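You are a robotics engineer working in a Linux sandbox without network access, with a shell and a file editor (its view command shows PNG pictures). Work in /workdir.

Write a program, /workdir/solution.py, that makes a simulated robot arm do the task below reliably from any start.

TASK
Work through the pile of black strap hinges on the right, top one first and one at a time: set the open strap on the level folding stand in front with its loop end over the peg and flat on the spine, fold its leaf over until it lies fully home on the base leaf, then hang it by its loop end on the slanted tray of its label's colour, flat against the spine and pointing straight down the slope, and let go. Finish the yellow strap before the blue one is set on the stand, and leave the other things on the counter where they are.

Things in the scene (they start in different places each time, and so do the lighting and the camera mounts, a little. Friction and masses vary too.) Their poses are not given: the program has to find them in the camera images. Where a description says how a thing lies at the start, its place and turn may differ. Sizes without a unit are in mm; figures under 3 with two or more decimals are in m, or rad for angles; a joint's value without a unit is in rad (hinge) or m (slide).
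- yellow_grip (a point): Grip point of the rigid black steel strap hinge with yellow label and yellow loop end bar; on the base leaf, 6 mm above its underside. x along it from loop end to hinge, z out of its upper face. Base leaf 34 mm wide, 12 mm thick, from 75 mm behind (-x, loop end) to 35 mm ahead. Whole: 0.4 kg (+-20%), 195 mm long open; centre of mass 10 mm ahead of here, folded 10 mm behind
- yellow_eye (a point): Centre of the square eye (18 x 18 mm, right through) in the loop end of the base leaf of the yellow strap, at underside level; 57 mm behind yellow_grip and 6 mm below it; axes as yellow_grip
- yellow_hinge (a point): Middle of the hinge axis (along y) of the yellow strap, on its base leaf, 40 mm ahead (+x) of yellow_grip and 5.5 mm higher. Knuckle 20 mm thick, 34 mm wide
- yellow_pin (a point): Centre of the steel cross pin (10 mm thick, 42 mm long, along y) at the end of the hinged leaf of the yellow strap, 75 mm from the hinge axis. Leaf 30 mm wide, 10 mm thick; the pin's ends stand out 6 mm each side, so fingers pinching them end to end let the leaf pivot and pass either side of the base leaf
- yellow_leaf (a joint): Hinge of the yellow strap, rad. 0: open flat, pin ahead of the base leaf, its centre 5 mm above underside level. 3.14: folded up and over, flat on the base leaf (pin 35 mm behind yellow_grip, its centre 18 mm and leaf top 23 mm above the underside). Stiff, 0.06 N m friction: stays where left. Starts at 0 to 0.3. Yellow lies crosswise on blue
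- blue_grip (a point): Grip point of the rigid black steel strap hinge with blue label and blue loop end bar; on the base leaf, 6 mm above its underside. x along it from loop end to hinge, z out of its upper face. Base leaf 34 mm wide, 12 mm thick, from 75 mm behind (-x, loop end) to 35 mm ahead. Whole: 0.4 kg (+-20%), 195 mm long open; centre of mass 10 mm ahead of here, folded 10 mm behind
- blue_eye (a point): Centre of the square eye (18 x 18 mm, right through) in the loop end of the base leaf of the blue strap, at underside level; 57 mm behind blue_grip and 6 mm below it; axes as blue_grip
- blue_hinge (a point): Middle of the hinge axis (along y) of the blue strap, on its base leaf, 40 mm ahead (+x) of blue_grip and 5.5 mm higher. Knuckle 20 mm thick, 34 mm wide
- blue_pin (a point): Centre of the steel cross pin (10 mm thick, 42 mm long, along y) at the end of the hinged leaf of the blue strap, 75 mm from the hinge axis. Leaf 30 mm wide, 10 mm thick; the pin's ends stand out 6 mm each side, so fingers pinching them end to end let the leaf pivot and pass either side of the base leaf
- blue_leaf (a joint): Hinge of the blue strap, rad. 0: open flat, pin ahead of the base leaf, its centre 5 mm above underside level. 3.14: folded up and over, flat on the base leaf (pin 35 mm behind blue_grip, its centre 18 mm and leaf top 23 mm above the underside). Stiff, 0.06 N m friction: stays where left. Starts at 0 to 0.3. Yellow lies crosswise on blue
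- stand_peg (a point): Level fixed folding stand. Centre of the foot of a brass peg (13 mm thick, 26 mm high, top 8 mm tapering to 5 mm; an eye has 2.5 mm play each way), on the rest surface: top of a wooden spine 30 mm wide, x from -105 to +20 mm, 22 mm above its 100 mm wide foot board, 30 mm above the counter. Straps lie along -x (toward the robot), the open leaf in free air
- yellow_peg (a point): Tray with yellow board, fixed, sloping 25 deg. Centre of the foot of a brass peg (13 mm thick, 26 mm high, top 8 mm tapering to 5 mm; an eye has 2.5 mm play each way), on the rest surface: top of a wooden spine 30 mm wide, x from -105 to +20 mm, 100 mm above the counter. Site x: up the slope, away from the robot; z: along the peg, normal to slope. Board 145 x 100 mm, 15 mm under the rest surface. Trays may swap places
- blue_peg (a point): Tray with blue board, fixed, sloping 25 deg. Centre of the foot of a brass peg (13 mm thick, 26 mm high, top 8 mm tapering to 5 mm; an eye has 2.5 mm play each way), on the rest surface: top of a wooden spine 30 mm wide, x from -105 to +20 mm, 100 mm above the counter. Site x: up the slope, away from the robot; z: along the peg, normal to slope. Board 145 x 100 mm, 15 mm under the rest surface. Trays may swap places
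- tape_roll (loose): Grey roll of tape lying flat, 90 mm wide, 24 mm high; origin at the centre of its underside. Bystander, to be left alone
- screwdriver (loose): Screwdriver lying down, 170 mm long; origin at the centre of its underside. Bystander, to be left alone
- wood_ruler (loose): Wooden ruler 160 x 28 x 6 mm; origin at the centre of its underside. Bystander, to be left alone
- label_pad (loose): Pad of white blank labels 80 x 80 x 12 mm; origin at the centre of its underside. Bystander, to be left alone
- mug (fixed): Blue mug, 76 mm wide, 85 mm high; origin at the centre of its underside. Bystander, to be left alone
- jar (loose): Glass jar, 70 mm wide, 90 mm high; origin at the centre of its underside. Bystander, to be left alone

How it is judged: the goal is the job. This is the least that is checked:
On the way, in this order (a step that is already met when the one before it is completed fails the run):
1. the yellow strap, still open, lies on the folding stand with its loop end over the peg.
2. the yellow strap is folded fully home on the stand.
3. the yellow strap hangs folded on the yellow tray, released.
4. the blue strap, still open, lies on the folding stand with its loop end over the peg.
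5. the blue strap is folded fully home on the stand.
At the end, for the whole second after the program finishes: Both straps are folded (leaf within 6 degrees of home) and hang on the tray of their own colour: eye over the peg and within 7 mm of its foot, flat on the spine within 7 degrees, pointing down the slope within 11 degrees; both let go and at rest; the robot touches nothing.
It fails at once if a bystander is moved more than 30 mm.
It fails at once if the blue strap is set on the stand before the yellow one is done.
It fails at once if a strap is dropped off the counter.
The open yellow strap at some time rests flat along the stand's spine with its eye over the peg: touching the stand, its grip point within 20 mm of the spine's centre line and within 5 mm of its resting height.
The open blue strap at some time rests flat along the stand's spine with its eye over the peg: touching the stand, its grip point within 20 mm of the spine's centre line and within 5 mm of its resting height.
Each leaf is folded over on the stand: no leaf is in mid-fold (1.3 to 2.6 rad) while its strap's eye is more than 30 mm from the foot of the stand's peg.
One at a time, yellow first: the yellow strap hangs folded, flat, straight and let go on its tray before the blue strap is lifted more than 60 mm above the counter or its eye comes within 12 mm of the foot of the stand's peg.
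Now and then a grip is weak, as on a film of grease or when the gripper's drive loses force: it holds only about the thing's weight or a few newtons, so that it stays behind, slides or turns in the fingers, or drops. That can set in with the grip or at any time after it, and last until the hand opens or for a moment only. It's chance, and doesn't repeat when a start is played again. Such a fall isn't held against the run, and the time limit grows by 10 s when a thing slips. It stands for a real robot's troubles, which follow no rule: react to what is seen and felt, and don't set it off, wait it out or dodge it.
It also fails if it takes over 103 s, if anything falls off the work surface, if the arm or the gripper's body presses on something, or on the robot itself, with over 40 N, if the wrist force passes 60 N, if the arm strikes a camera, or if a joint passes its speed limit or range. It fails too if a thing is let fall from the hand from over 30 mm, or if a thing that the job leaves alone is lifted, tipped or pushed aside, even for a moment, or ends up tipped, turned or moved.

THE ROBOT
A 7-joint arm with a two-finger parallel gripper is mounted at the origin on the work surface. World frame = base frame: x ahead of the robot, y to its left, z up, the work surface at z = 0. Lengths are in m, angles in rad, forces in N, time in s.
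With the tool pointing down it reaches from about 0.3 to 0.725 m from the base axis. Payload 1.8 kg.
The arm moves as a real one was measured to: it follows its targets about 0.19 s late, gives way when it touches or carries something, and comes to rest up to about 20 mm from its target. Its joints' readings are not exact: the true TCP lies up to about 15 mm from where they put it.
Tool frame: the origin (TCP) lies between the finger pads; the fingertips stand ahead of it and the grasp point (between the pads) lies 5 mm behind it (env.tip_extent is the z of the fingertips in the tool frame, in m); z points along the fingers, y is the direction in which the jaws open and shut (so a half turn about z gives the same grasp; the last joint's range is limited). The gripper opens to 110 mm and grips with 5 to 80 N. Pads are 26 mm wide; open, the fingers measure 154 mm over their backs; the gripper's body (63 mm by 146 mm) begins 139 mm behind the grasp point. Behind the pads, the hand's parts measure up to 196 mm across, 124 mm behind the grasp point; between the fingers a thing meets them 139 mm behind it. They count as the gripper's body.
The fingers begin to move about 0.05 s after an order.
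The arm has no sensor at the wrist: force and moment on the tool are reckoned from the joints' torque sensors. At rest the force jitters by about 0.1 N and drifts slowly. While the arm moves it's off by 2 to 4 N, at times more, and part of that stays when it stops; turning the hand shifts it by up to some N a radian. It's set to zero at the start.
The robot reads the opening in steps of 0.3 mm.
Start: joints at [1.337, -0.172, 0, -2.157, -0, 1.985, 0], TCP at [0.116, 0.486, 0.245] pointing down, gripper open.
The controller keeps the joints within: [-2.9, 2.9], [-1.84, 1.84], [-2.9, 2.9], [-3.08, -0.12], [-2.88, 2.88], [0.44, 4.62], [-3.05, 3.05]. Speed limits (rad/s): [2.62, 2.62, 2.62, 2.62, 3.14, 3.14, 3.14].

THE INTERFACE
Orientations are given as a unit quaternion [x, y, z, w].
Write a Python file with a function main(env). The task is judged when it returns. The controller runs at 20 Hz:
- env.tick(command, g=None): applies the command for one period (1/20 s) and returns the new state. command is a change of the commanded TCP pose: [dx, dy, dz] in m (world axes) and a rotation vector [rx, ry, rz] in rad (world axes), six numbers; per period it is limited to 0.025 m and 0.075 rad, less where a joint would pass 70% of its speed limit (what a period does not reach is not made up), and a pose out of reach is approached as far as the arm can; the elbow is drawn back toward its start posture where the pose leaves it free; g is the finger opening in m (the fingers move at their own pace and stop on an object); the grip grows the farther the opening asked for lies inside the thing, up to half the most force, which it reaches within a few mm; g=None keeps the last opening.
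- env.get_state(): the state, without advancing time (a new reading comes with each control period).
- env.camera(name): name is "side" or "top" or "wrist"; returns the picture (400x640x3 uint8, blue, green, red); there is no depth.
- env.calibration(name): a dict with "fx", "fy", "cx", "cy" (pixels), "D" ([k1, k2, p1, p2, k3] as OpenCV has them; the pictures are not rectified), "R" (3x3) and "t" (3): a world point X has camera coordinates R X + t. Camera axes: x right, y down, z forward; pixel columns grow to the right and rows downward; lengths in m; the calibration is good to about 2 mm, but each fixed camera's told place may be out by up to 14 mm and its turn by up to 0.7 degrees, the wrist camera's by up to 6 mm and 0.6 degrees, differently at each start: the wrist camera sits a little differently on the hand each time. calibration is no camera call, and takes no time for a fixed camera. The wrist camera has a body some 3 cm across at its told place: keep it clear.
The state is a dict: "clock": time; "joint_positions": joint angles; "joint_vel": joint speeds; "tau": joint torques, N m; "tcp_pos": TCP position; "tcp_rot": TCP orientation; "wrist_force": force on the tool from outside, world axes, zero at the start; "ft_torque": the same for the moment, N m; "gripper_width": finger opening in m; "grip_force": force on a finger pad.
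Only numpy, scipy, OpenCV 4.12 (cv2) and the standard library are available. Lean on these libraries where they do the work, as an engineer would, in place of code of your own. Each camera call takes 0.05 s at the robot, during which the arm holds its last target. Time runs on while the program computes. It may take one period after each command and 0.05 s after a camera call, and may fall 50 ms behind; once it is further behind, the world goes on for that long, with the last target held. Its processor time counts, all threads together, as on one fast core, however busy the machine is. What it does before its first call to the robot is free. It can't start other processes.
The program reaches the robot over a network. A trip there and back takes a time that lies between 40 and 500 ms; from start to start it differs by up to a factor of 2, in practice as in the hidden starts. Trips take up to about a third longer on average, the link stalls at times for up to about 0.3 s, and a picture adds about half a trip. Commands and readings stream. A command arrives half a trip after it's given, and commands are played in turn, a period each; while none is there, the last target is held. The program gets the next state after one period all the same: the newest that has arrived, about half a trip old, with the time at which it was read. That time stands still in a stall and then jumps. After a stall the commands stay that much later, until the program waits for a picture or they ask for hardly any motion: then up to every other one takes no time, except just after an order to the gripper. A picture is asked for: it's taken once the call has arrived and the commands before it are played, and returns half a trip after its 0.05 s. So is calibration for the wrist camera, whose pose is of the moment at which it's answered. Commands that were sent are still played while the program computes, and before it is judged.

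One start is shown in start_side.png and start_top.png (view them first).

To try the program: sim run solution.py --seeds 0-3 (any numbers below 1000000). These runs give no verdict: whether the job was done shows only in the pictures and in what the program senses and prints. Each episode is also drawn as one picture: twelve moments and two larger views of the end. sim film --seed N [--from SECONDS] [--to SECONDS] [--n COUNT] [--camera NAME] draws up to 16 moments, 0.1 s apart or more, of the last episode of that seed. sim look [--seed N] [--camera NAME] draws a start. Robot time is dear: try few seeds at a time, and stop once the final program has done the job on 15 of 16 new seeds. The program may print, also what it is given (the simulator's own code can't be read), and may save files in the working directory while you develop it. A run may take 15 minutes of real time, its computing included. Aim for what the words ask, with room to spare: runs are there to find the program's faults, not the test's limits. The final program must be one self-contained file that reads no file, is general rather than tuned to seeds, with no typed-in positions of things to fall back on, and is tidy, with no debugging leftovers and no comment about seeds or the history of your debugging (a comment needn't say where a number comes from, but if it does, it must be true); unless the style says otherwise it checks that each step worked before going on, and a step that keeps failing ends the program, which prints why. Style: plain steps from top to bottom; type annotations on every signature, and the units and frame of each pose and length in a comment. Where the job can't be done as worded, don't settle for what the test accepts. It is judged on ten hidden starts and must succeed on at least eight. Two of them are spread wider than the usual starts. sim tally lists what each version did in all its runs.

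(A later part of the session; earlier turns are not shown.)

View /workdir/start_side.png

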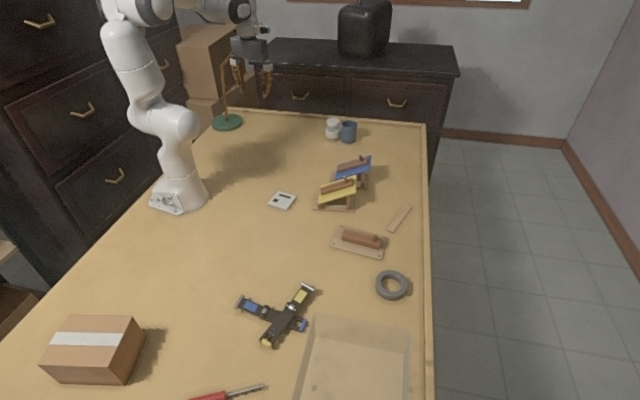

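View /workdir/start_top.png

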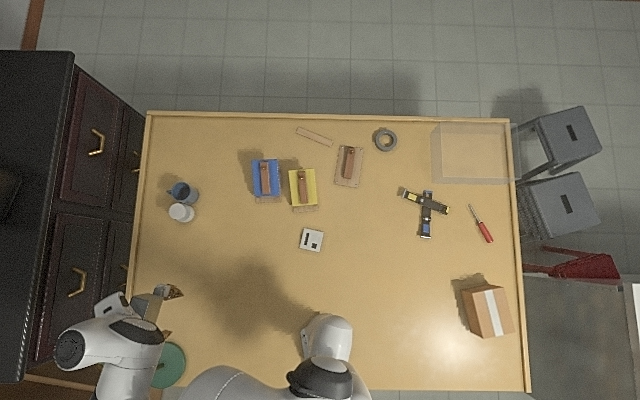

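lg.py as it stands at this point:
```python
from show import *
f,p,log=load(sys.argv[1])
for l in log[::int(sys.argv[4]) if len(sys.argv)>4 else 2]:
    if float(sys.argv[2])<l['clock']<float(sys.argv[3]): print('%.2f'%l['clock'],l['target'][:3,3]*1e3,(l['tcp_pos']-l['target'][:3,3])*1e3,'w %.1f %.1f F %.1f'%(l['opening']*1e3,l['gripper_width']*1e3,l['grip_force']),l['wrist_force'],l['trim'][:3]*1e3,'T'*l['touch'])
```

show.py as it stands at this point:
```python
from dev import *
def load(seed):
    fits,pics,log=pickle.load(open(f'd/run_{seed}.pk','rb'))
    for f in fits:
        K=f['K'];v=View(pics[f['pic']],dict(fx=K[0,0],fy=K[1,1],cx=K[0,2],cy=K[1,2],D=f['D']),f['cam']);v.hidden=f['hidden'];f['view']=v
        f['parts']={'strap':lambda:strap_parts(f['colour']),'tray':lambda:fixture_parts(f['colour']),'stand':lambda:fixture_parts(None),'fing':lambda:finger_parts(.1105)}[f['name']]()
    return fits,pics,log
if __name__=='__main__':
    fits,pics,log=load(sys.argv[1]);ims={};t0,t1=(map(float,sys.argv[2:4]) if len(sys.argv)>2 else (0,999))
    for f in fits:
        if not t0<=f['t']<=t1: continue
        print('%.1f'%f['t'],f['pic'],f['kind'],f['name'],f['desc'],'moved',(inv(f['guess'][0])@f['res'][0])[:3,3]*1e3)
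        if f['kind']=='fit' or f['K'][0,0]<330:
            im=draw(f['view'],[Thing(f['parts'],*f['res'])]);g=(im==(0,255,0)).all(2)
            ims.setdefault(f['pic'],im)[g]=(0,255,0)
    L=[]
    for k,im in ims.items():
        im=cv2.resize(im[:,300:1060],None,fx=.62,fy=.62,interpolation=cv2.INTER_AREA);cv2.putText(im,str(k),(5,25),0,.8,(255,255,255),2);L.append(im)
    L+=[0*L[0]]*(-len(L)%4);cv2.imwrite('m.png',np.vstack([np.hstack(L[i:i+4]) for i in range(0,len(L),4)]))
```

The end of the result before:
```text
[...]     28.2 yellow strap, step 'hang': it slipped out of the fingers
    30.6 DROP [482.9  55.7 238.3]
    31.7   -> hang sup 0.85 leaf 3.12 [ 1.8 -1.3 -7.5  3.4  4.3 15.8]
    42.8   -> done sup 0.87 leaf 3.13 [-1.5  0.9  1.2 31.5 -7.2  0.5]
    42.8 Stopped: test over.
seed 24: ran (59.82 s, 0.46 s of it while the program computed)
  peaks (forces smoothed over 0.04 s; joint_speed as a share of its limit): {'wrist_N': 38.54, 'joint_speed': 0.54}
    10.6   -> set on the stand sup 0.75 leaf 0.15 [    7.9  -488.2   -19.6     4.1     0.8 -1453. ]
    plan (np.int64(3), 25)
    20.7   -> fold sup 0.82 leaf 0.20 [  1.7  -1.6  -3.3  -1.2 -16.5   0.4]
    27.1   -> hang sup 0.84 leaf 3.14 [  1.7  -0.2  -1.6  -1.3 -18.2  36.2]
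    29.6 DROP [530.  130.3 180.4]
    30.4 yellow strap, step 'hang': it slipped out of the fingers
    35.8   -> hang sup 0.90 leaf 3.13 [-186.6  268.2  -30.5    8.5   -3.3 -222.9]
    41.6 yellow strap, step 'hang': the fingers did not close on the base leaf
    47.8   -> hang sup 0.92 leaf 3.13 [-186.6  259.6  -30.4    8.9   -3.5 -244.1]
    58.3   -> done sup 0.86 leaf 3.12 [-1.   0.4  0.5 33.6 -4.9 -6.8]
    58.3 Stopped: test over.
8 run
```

```bash
cd /workdir; sed -i "s/if f\['kind'\]=='fit' or f\['K'\]\[0,0\]<330:/if f['kind']=='fit' or f['K'][0,0]<330 or (f['kind']=='search' and f['args'][2]>.0035):/" show.py; cat > multi.sh <<'E'
i=0; for a in "$@"; do python3 show.py $a; cp m.png mm$i.png; i=$((i+1)); done
python3 -c "
import cv2,numpy as np
cv2.imwrite('m.png',np.vstack([cv2.imread(f'mm{i}.png') for i in range($i)]))"
E
bash multi.sh "20 0 27" "17 34 49" "19 33 46"
```

View /workdir/m.png

```text
0.1 0 search tray [583.7 305.7 100. ] [ -7.5 -25.    0. ] leaf 0.00 sup 0.52 moved [-14.8  55.7   6.9]
0.1 0 search tray [548. 102. 100.] [  0. -25.   0.] leaf 0.00 sup 0.46 moved [ -47.1 -148.    22. ]
0.1 1 search stand [ 607.6 -121.5   30. ] [-7.5  0.   0. ] leaf 0.00 sup 0.59 moved [   7.6 -121.5    0. ]
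0.1 1 search strap [ 781.7 -262.5   18. ] [172.5   0.    0. ] leaf 0.15 sup 0.10 moved [281.7  37.5   0. ]
0.1 1 search strap [ 444.6 -375.1    6. ] [-15.   0.   0.] leaf 0.15 sup 0.05 moved [-55.4 -75.1   0. ]
2.6 2 fit fing [ 1.2 -0.2 -2.5] [ 0.  -0.3  0.2] leaf 0.00 sup 0.66 moved [ 1.2 -0.2 -2.5]
3.7 3 search tray [599.7 317.7 100. ] [ -7.5 -25.    0. ] leaf 0.00 sup 0.54 moved [13. 14. -6.]
3.7 3 fit tray [597.6 318.8 103.6] [ -6.8 -24.9  -0.2] leaf 0.00 sup 0.74 moved [-0.5  0.8  4.2]
5.5 4 search tray [566. 112. 100.] [  0. -25.   0.] leaf 0.00 sup 0.65 moved [16.3 10.  -7.6]
5.5 4 fit tray [564.9 112.6 102.9] [  1.7 -24.9  -0.3] leaf 0.00 sup 0.89 moved [0.3 0.6 3.1]
7.2 5 search stand [ 613.6 -121.5   30. ] [-7.5  0.   0. ] leaf 0.00 sup 0.54 moved [5.9 0.8 0. ]
7.2 5 fit stand [ 613.9 -123.5   32.3] [-10.    0.   -0.3] leaf 0.00 sup 0.76 moved [ 0.5 -1.9  2.3]
11.1 6 search strap [ 739.3 -240.3   18. ] [-112.5    0.     0. ] leaf 0.15 sup 0.18 moved [ 44.9 -16.4   0. ]
11.1 6 search strap [ 737.8 -239.9   18. ] [-107.5    0.     0. ] leaf 0.15 sup 0.20 moved [ 0.1 -1.6  0. ]
11.1 6 fit strap [ 737.  -238.3   18. ] [-110.7   -0.     0. ] leaf 0.17 sup 0.09 moved [-1.2 -1.3  0. ]
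11.1 6 fit strap [ 740.6 -241.6   29.4] [-109.3   26.7    5.5] leaf 0.30 sup 0.14 moved [ 5.2 -1.1 10.6]
14.9 7 search strap [636.9 -46.2  12. ] [142.5   0.    0. ] leaf 0.15 sup 0.18 moved [-122.   192.5    0. ]
18.4 8 search strap [559.6 -90.4  12. ] [-7.5  0.   0. ] leaf 0.15 sup 0.18 moved [34.4 82.1  0. ]
18.4 8 search strap [557.6 -88.4  12. ] [-7.5  0.   0. ] leaf 0.15 sup 0.19 moved [-2.2  1.7  0. ]
18.4 8 fit strap [555.3 -83.6  12.5] [-10.1  -0.   -0. ] leaf 0.18 sup 0.17 moved [-2.9  4.5  0.5]
18.4 8 fit strap [594.1 -91.2  55.3] [-10.  -22.4  -1.9] leaf 0.14 sup 0.75 moved [50.6 -8.2 24.4]
25.6 9 search strap [ 658.8 -163.9   55.3] [ 42.5 -22.4  -1.9] leaf 0.14 sup 0.10 moved [ 70.6 -59.4 -31. ]
25.6 9 search strap [ 658.7 -173.6   55.3] [ 52.5 -22.4  -1.9] leaf 0.14 sup 0.13 moved [-6.1 -7.2  2.3]
25.6 9 fit strap [ 658.7 -173.6   55.3] [ 52.5 -22.4  -1.9] leaf 0.14 sup 0.00 moved [0. 0. 0.]
25.6 9 fit strap [ 675.2 -142.2  104.3] [ 51.2 -35.2  -0.5] leaf 0.17 sup 0.05 moved [59.5  0.8 10.9]
35.1 13 search strap [631.9 133.5  12. ] [0. 0. 0.] leaf 3.14 sup 0.43 moved [ -4. -16.   0.]
39.7 14 search strap [667.9 145.5  12. ] [0. 0. 0.] leaf 3.14 sup 0.49 moved [36. 12.  0.]
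39.7 14 search strap [667.9 144.6  12. ] [5. 0. 0.] leaf 3.14 sup 0.48 moved [-0.  -0.9  0. ]
39.7 14 fit strap [665.5 147.4  16.1] [6.6 0.1 0.1] leaf 3.00 sup 0.39 moved [-2.2  3.   4.1]
39.7 14 fit strap [634.7 141.8  79.5] [ 3.   6.3 -0.2] leaf 3.09 sup 0.56 moved [ -4.4 -29.1  69.3]
48.2 15 fit strap [604.4 147.6 114.6] [-178.6   27.2    0.2] leaf 3.08 sup 0.27 moved [-2.6  1.8  1. ]
48.2 15 fit strap [592.8 147.7 110.2] [-174.1   -2.2   -0.1] leaf 3.14 sup 0.60 moved [12.3 -0.3  1.4]
35.1 13 search strap [547.4 360.1  12. ] [0. 0. 0.] leaf 3.14 sup 0.48 moved [  4. -16.   0.]
39.3 14 search strap [574.4 372.1  12. ] [0. 0. 0.] leaf 3.14 sup 0.48 moved [27. 12.  0.]
39.3 14 search strap [574.3 371.2  12. ] [5. 0. 0.] leaf 3.14 sup 0.49 moved [-0.  -0.9  0. ]
39.3 14 fit strap [576.  374.2  15.6] [4.2 0.  0.1] leaf 3.12 sup 0.47 moved [1.9 2.8 3.6]
39.3 14 fit strap [545.4 367.4  74.1] [ 1.3 -4.3 -0.5] leaf 2.97 sup 0.52 moved [ -2.6 -27.9  62.6]
42.6 15 search strap [563.  423.1  12. ] [-22.5   0.    0. ] leaf 3.14 sup 0.18 moved [ 63.  423.1   0. ]
45.7 16 search strap [530.3 389.7  12. ] [90.  0.  0.] leaf 3.14 sup 0.21 moved [-17.4 -43.4   0. ]
45.7 16 search strap [530.3 387.7  12. ] [90.  0.  0.] leaf 3.14 sup 0.20 moved [-2.  0.  0.]
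45.7 16 fit strap [528.4 390.3  12.9] [91.7  0.2 -0. ] leaf 3.20 sup 0.20 moved [2.6 1.9 0.9]
45.7 16 fit strap [561.9 432.1  18.8] [ -5.5   0.1 -12.6] leaf 2.90 sup 0.25 moved [ 43.5 -24.8 -22.5]
```

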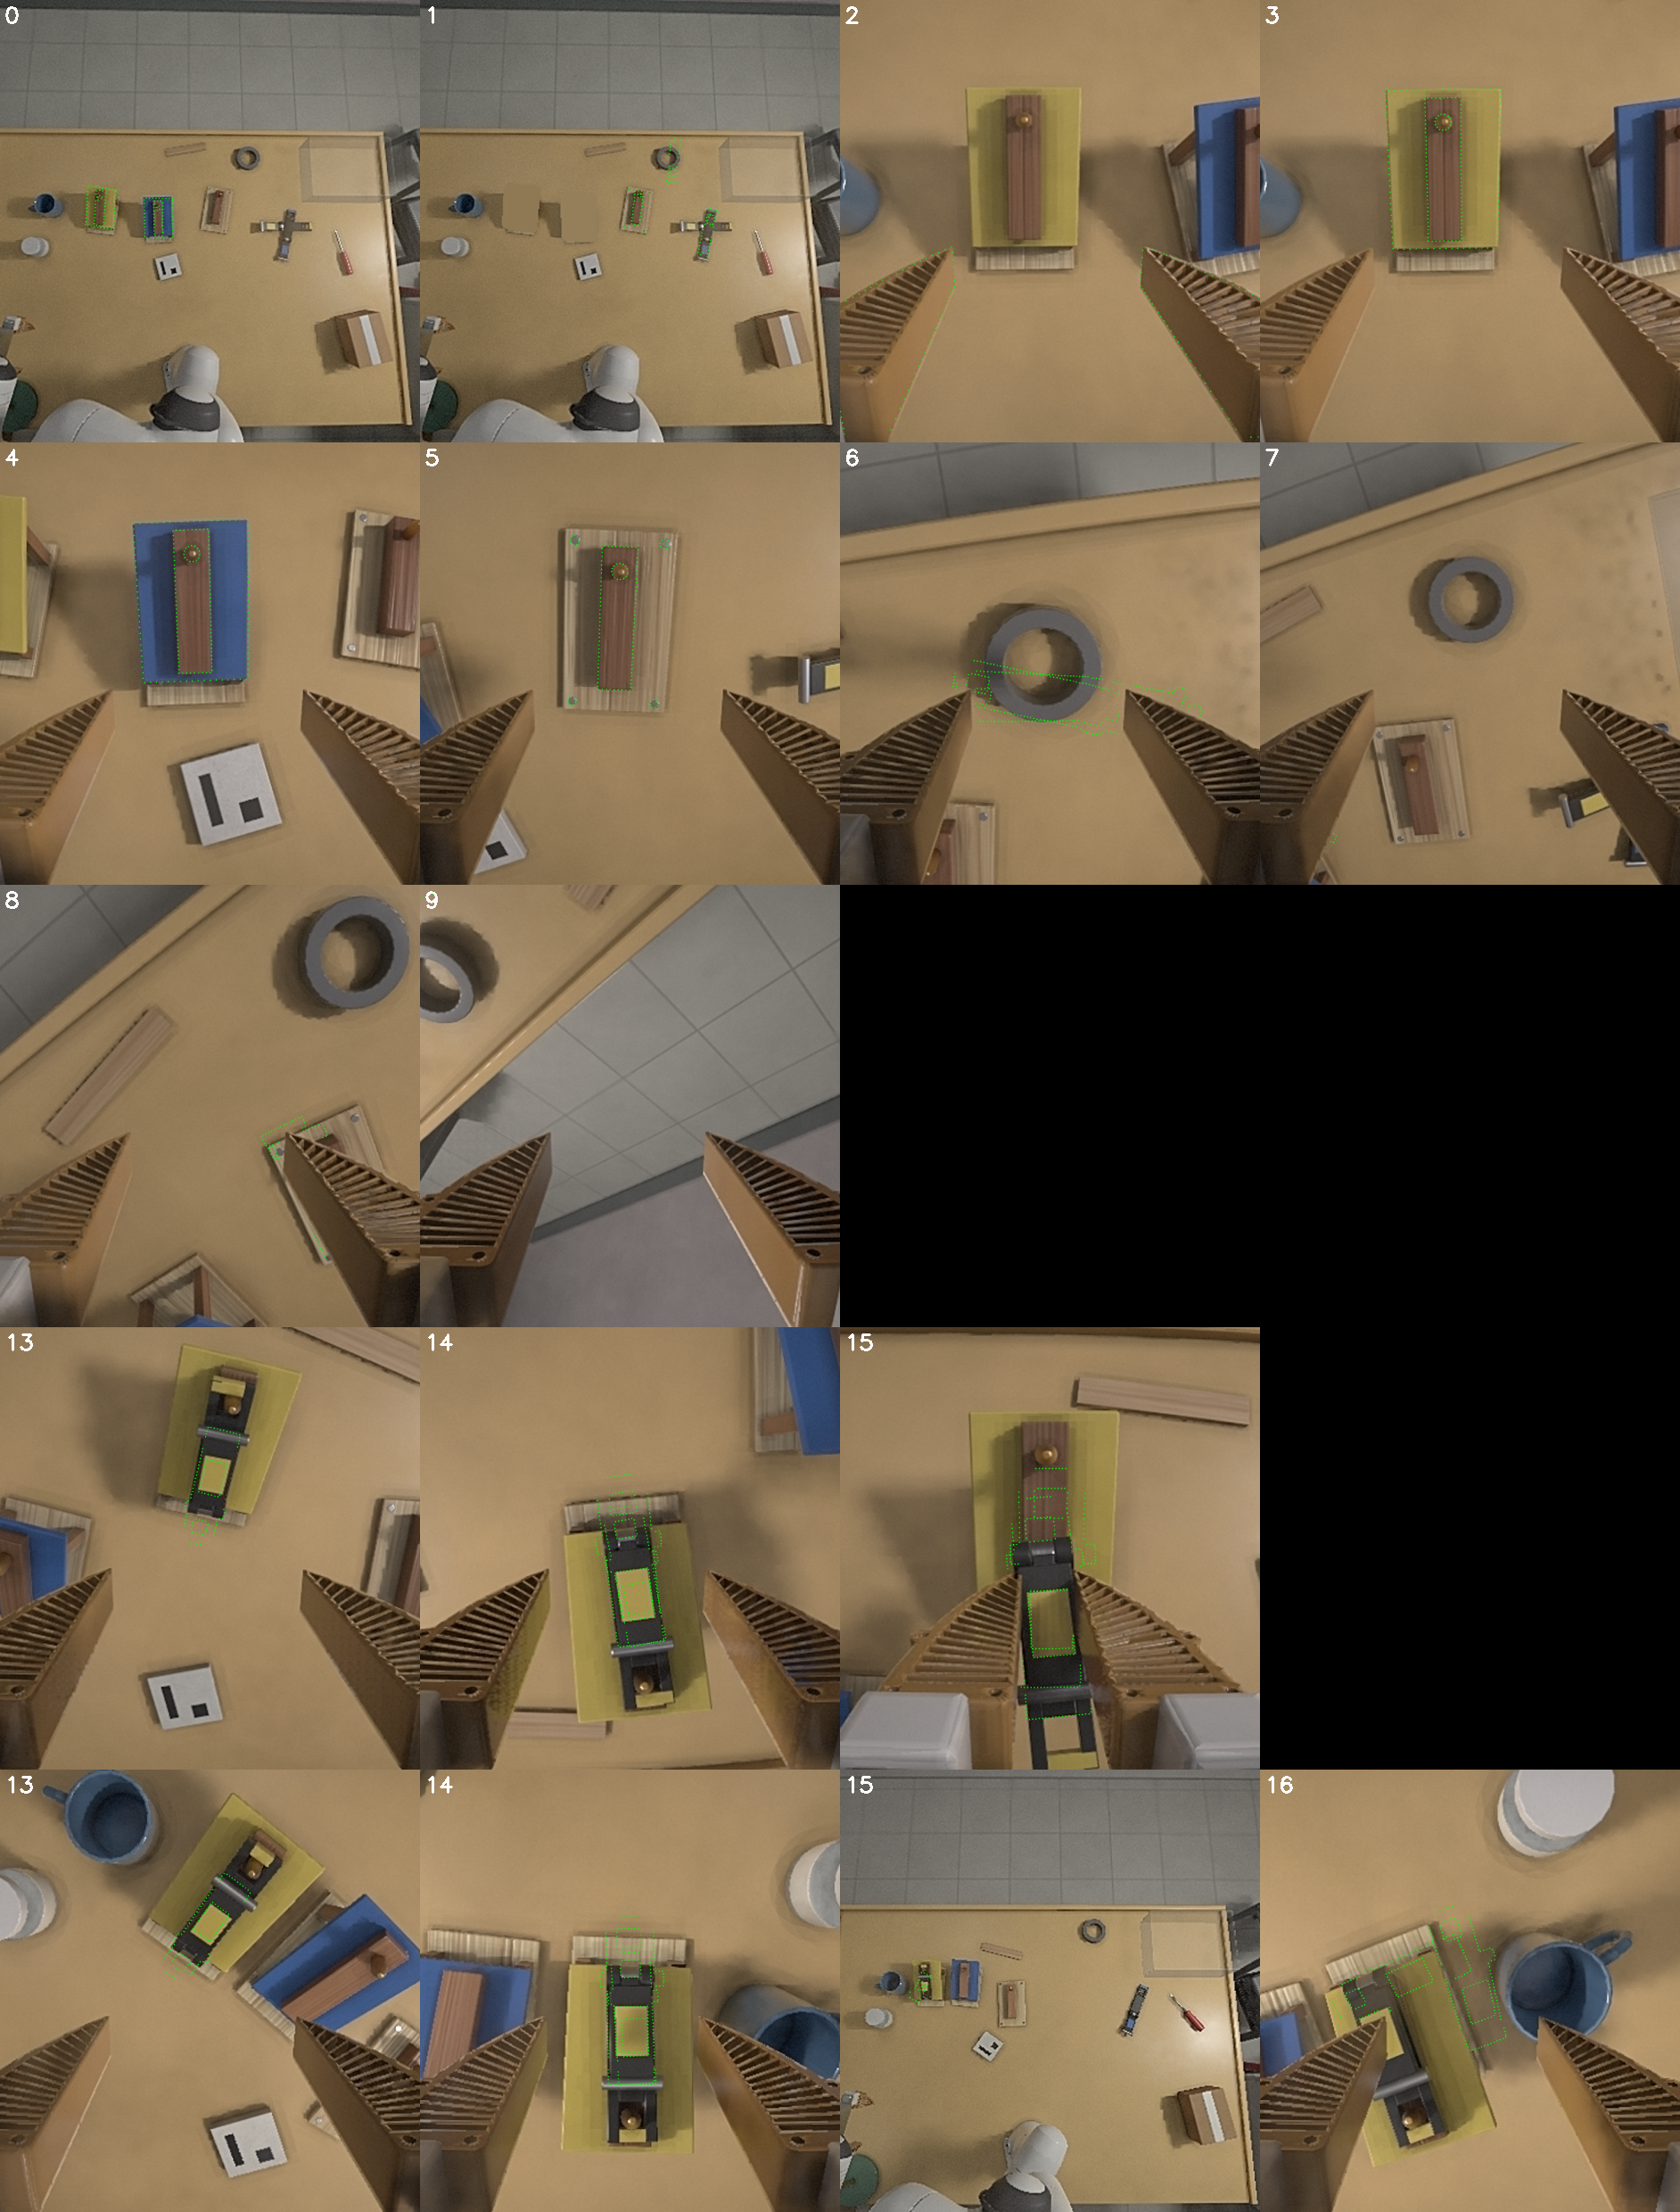

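```bash
cd /workdir; bash multi.sh "21 28 53" "24 30 48" "18 31 37"; python3 lg.py 21 40 45.2 3;  python3 lg.py 24 38 42 3
```

View /workdir/m.png

```text
30.4 12 search strap [471.5  69.3  12. ] [22.5  0.   0. ] leaf 3.14 sup 0.18 moved [ -5.  -55.1   0. ]
35.0 13 search strap [405.4  93.4  12. ] [120.   0.   0.] leaf 3.14 sup 0.20 moved [-51.8  47.6   0. ]
35.0 13 search strap [405.4  93.4  12. ] [120.   0.   0.] leaf 3.14 sup 0.22 moved [0. 0. 0.]
35.0 13 fit strap [405.9  95.3  17.6] [119.8   0.   -0.1] leaf 3.31 sup 0.42 moved [ 1.4 -1.4  5.6]
35.0 13 fit strap [409.2  98.   -0.9] [118.7   1.7 -32.5] leaf 3.19 sup 0.63 moved [ -3.1  -0.2 -13.9]
38.5 14 search strap [481.1  84.9  -0.9] [ 28.7   1.7 -32.5] leaf 3.19 sup 0.18 moved [-46.  -47.1 -31.6]
38.5 14 search strap [483.5  81.8  -0.9] [ 23.7   1.7 -32.5] leaf 3.19 sup 0.18 moved [ 0.6 -3.3 -2.1]
38.5 14 fit strap [490.   85.8   0.2] [ 27.9   4.1 -32.3] leaf 3.23 sup 0.08 moved [7.6 0.2 1.7]
38.5 14 fit strap [405.2 109.5  -9.7] [119.4   0.9 -70.2] leaf 3.12 sup 0.76 moved [-47.1  32.6  60.9]
48.0 15 search strap [486.   70.9  12. ] [15.  0.  0.] leaf 3.12 sup 0.24 moved [ 71.6 -32.7   0. ]
52.6 16 search strap [485.5  81.4  12. ] [22.5  0.   0. ] leaf 3.12 sup 0.24 moved [ 2.2 10.4  0. ]
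52.6 16 search strap [485.5  83.4  12. ] [22.5  0.   0. ] leaf 3.12 sup 0.25 moved [0.8 1.8 0. ]
52.6 16 fit strap [482.5  75.9  12.7] [16.3  0.1  0.1] leaf 3.08 sup 0.12 moved [-5.6 -5.9  0.7]
52.6 16 fit strap [479.5  65.3  22.2] [  5.   -3.7 -15.4] leaf 2.86 sup 0.17 moved [ -7.5 -18.9   7.5]
33.0 12 search strap [429.1 354.8  12. ] [157.5   0.    0. ] leaf 3.14 sup 0.47 moved [ 55.6 -91.1   0. ]
35.8 13 search strap [426.1 354.8  12. ] [157.5   0.    0. ] leaf 3.14 sup 0.58 moved [2.8 1.1 0. ]
35.8 13 search strap [426.1 354.8  12. ] [157.5   0.    0. ] leaf 3.14 sup 0.61 moved [ 0. -0.  0.]
35.8 13 fit strap [425.7 355.7   7.3] [155.9   0.2  -0.1] leaf 3.13 sup 0.90 moved [ 0.7 -0.7 -4.7]
45.3 14 search strap [425.7 344.5  12. ] [157.5   0.    0. ] leaf 3.13 sup 0.57 moved [-8.4  4.9  0. ]
47.8 15 search strap [425.7 347.5  12. ] [157.5   0.    0. ] leaf 3.13 sup 0.58 moved [ 1.1 -2.8  0. ]
47.8 15 search strap [424.2 348.5  12. ] [152.5   0.    0. ] leaf 3.13 sup 0.61 moved [ 1.8 -0.3  0. ]
47.8 15 fit strap [424.5 348.4   7.4] [154.6   0.3  -0.1] leaf 3.13 sup 0.92 moved [-0.3 -0.1 -4.6]
33.5 12 search strap [336.3  51.4  12. ] [135.   0.   0.] leaf 3.14 sup 0.52 moved [-77.7 -63.    0. ]
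36.0 13 search strap [336.3  60.4  12. ] [135.   0.   0.] leaf 3.14 sup 0.59 moved [ 6.4 -6.4  0. ]
36.0 13 search strap [334.3  62.4  12. ] [135.   0.   0.] leaf 3.14 sup 0.64 moved [2.8 0.  0. ]
36.0 13 fit strap [335.1  61.8   7.2] [134.6   0.3  -0.1] leaf 3.15 sup 0.91 moved [-1.  -0.1 -4.8]
40.14 [400.7  98.3  19. ] [-0.6 -4.1 17. ] w 54.0 54.1 F 0.0 [-1.3 -1.9  0.3] [0.8 1.7 0.9] 
40.28 [400.7  98.3  18.8] [-0.6 -3.7  7.9] w 54.0 54.1 F 10.2 [-4.4 -3.9 19.1] [0.9 1.8 0.9] 
40.44 [400.7  98.3  18.8] [-0.  -3.6  8.7] w 54.0 54.1 F 5.7 [-4.8 -3.9 12.2] [0.9 2.3 0.3] 
40.59 [400.7  98.3  18.8] [ 0.  -3.6  8.7] w 54.0 54.1 F 5.6 [-4.9 -4.  11.7] [ 0.9  2.9 -0.7] 
40.74 [400.7  98.3  18.8] [ 0.3 -3.4  8.9] w 54.0 54.1 F 4.7 [-3.9 -4.1 10.4] [ 0.9  3.4 -1.7] 
40.89 [400.7  98.3  18.8] [ 0.3 -3.3  8.8] w 54.0 54.1 F 5.0 [-3.6 -4.5 11. ] [ 0.8  4.  -2.7] 
41.03 [400.7  98.3  18.8] [ 0.3 -3.2  8.7] w 54.0 54.1 F 5.5 [-4.1 -5.1 12.4] [ 0.8  4.5 -3.7] 
41.19 [400.7  98.3  18.8] [ 0.4 -3.2  8.6] w 54.0 54.1 F 6.0 [-4.5 -5.2 13.5] [ 0.7  5.1 -4.7] 
41.34 [400.7  98.3  18.8] [ 0.4 -3.1  8.5] w 54.0 54.1 F 6.5 [-4.8 -5.7 14.1] [ 0.7  5.6 -5.7] 
41.49 [400.7  98.3  18.8] [ 0.8 -2.8  8.5] w 54.0 54.1 F 6.4 [-4.  -5.  13.8] [ 0.6  6.1 -6.6] 
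41.63 [400.7  98.3  18.8] [ 1.2 -2.5  8.4] w 54.0 54.1 F 7.2 [-4.5 -5.9 15. ] [ 0.4  6.5 -7.6] 
41.78 [400.7  98.3  18.8] [ 1.4 -2.3  8.4] w 54.0 54.1 F 7.5 [-5.1 -5.9 15. ] [ 0.2  6.9 -8.6] 
41.94 [400.7  98.3  18.8] [ 1.6 -2.1  8.3] w 54.0 54.1 F 7.9 [-4.6 -6.5 16. ] [-0.   7.3 -9.6] 
42.09 [400.7  98.3  17.9] [ 1.8 -1.9  9.1] w 54.0 54.1 F 8.3 [-4.8 -6.8 17.4] [ -0.2   7.5 -10.2] T
42.23 [400.7  98.2   9.2] [ 1.9 -1.6 17.7] w 54.0 54.1 F 8.6 [-5.2 -6.7 18.1] [ -0.2   7.5 -10.2] T
42.39 [400.8  98.   -0.5] [ 1.7 -1.5 26.9] w 54.0 54.1 F 12.3 [-5.1 -7.1 25.1] [ -0.2   7.5 -10.2] T
42.53 [400.9  98.   -5.5] [ 1.8 -1.4 31.6] w 54.0 54.1 F 14.3 [-6.2 -7.9 29.4] [ -0.2   7.5 -10.2] T
42.69 [400.9  98.   -6.2] [ 1.9 -1.4 31.9] w 54.0 54.1 F 17.2 [-8.7 -8.1 35.1] [ -0.2   7.5 -10.2] T
42.84 [400.9  98.   -6.2] [ 1.9 -1.4 31.7] w 54.0 54.1 F 18.2 [-9.4 -8.4 36.9] [ -0.2   7.5 -10.2] T
42.99 [400.9  98.   -6.2] [ 2.  -1.4 31.7] w 54.0 54.1 F 18.9 [-9.9 -8.4 38.1] [ -0.2   7.5 -10.2] T
43.14 [400.9  98.   -6.2] [ 2.  -1.4 31.6] w 54.0 54.1 F 18.8 [-9.9 -8.4 38. ] [ -0.2   7.5 -10.2] T
43.29 [400.9  98.   -6.2] [ 2.  -1.4 31.6] w 54.0 54.1 F 18.8 [-10.1  -8.5  38. ] [ -0.2   7.5 -10.2] T
43.43 [400.9  98.   -6.2] [ 2.  -1.4 31.6] w 54.0 54.1 F 18.8 [-9.9 -8.5 38.1] [ -0.2   7.5 -10.2] T
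43.58 [400.9  98.   -6.2] [ 2.  -1.4 31.6] w 54.0 54.1 F 18.8 [-10.1  -8.4  38.1] [ -0.2   7.5 -10.2] T
43.73 [400.9  98.   -6.2] [ 2.  -1.4 31.6] w 54.0 54.1 F 18.8 [-10.1  -8.3  38. ] [ -0.2   7.5 -10.2] T
43.89 [400.9  98.   -6.2] [ 2.  -1.4 31.6] w 54.0 54.1 F 18.8 [-10.   -8.4  38. ] [ -0.2   7.5 -10.2] T
44.04 [400.9  98.   -6.2] [ 2.  -1.4 31.6] w 54.0 54.1 F 18.8 [-9.9 -8.3 38. ] [ -0.2   7.5 -10.2] T
44.18 [400.9  98.   -6.2] [ 2.  -1.4 31.6] w 54.0 54.1 F 18.8 [-10.   -8.3  38. ] [ -0.2   7.5 -10.2] T
44.34 [400.9  98.   -6.2] [ 2.  -1.4 31.6] w 54.0 54.1 F 18.8 [-9.9 -8.4 37.9] [ -0.2   7.5 -10.2] T
44.49 [400.9  98.   -6.2] [ 2.  -1.4 31.6] w 54.0 54.1 F 18.8 [-9.9 -8.3 38. ] [ -0.2   7.5 -10.2] T
44.62 [400.9  98.   -6.2] [ 2.  -1.4 31.6] w 20.0 54.1 F 18.8 [-9.9 -8.4 38.1] [ -0.2   7.5 -10.2] T
44.79 [400.9  98.   -6.2] [ 7.5  1.2 32.7] w 20.0 26.2 F 20.4 [-7.9 -6.1 32.1] [ -0.2   7.5 -10.2] T
44.94 [400.9  98.   -6.2] [12.9  4.1 31.1] w 54.0 21.0 F 36.1 [-9.6 -7.  39. ] [ -0.3   7.5 -10.3] 
45.09 [400.9  98.   -6.2] [13.1  4.3 31. ] w 54.0 24.0 F 0.6 [ 0.2 -3.2  5.6] [ -1.2   6.8 -11.2] 
38.12 [432.9 352.5  42.3] [-3.3 -5.5  4.3] w 54.0 54.1 F 4.1 [-0.7 -3.5  7.6] [ 3.3  6.1 -4.7] 
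38.27 [432.9 352.5  42.3] [-3.3 -5.5  4.2] w 54.0 54.1 F 4.4 [-1.2 -3.8  8. ] [ 3.8  7.  -5.4] 
38.43 [432.9 352.5  42.3] [-3.3 -5.4  4.2] w 54.0 53.8 F 4.8 [-1.2 -4.4  8.8] [ 4.3  7.9 -6.1] 
38.58 [432.9 352.5  42.3] [-3.3 -5.4  4.1] w 54.0 53.8 F 5.1 [-1.9 -4.9  9.1] [ 4.9  8.8 -6.7] 
38.73 [432.9 352.5  42.3] [-3.2 -5.3  4.1] w 54.0 53.8 F 5.5 [-2.1 -5.1 10.1] [ 5.4  9.7 -7.4] 
38.88 [432.9 352.5  36.2] [-3.2 -5.3 10.2] w 54.0 53.8 F 5.8 [-2.5 -5.3 10.7] [ 5.4  9.7 -7.4] T
39.00 [432.9 352.5  25.9] [-3.2 -5.2 20.5] w 54.0 53.8 F 6.0 [-2.9 -5.5 11.3] [ 5.4  9.7 -7.4] T
39.17 [432.9 352.5  19. ] [-2.7 -6.1 25.2] w 54.0 53.8 F 7.2 [-2.8 -7.2 13. ] [ 5.4  9.7 -7.4] T
39.32 [432.9 352.4  17.3] [-1.7 -8.5 21.9] w 54.0 53.8 F 8.5 [-2.9 -8.4 14.9] [ 5.4  9.7 -7.4] T
39.48 [432.9 352.4  17.3] [ -1.1 -10.1  18.6] w 54.0 53.8 F 10.5 [-5.  -9.6 18.7] [ 5.4  9.7 -7.4] T
39.63 [432.9 352.4  17.3] [ -1.  -10.1  18.4] w 54.0 53.8 F 11.3 [ -5.8 -10.4  20.7] [ 5.4  9.7 -7.4] T
39.78 [432.9 352.4  17.3] [ -1.  -10.   18.3] w 54.0 53.8 F 11.9 [ -6.  -11.2  22.1] [ 5.4  9.7 -7.4] T
39.93 [432.9 352.4  17.3] [ -1.  -10.   18.3] w 54.0 53.8 F 11.9 [ -6.  -11.1  22.1] [ 5.4  9.7 -7.4] T
40.08 [432.9 352.4  17.3] [ -1.  -10.   18.3] w 54.0 53.8 F 11.9 [ -6.2 -11.1  22.2] [ 5.4  9.7 -7.4] T
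40.23 [432.9 352.4  17.3] [ -1.  -10.   18.3] w 54.0 53.8 F 11.9 [ -6.2 -11.   22.1] [ 5.4  9.7 -7.4] T
40.38 [432.9 352.4  17.3] [ -1.  -10.   18.3] w 54.0 53.8 F 11.9 [ -6.1 -11.1  22.1] [ 5.4  9.7 -7.4] T
40.53 [432.9 352.4  17.3] [ -1.  -10.   18.3] w 54.0 53.8 F 11.9 [ -6.3 -11.   22.2] [ 5.4  9.7 -7.4] T
40.67 [432.9 352.4  17.3] [ -1.  -10.   18.3] w 54.0 53.8 F 11.9 [ -6.1 -11.   22.1] [ 5.4  9.7 -7.4] T
40.83 [432.9 352.4  17.3] [ -1.  -10.   18.3] w 54.0 53.8 F 11.9 [ -6.2 -11.2  22.1] [ 5.4  9.7 -7.4] T
40.98 [432.9 352.4  17.3] [ -1.  -10.   18.3] w 54.0 53.8 F 11.9 [ -6.1 -11.2  22.1] [ 5.4  9.7 -7.4] T
41.13 [432.9 352.4  17.3] [ -1.  -10.   18.3] w 54.0 53.8 F 11.9 [ -6.2 -11.2  22. ] [ 5.4  9.7 -7.4] T
41.28 [432.9 352.4  17.3] [ -1.  -10.   18.3] w 20.0 53.8 F 11.9 [ -6.1 -11.2  22.1] [ 5.4  9.7 -7.4] T
41.42 [432.9 352.4  17.3] [ -1.  -10.   18.3] w 20.0 53.8 F 11.9 [ -6.1 -11.3  22. ] [ 5.4  9.7 -7.4] T
41.58 [432.9 352.4  17.3] [ 5.  -1.  13.3] w 20.0 27.3 F 40.3 [ 2.9 -0.9  4.5] [ 5.4  9.7 -7.4] T
41.73 [432.9 352.4  17.3] [ 5.4 -0.6 13.1] w 54.0 27.3 F 41.3 [-2.1 -5.4 17.6] [ 4.8  9.8 -8.1] 
41.88 [432.9 352.4  17.3] [ 5.4 -0.6 13.1] w 54.0 28.9 F 7.2 [-0.2 -3.7 10.7] [ 4.   9.9 -9. ]
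```

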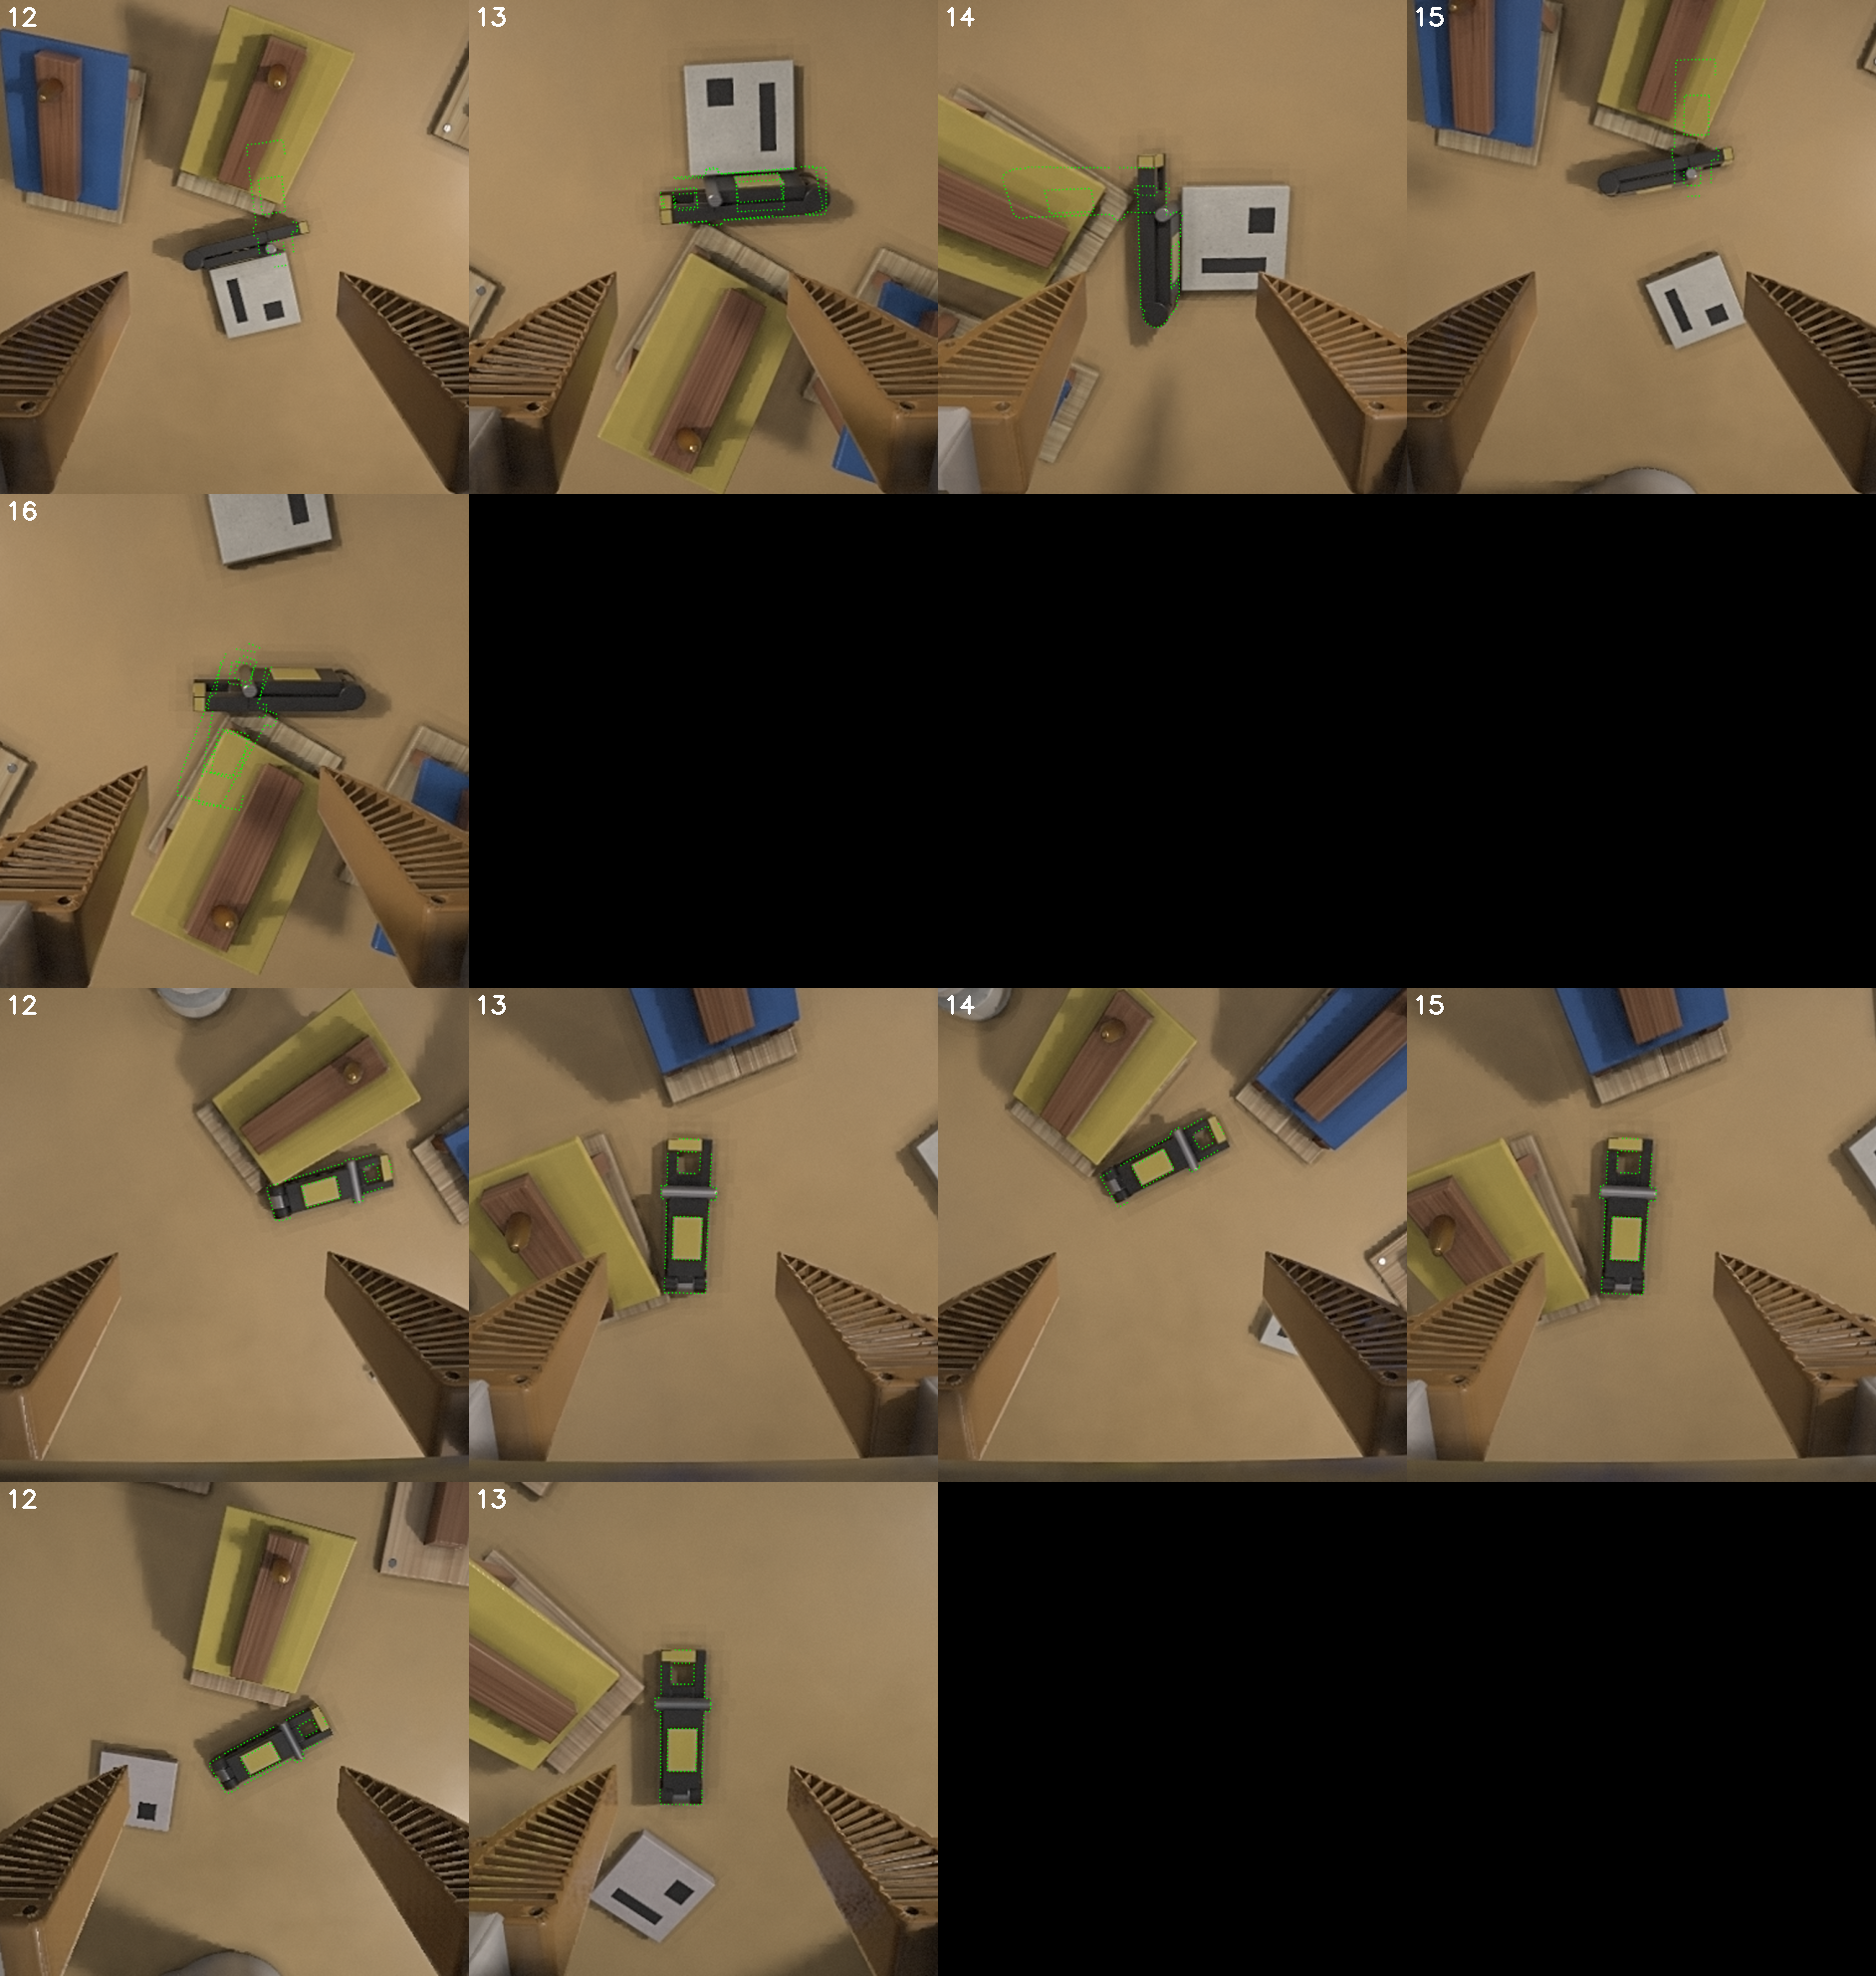

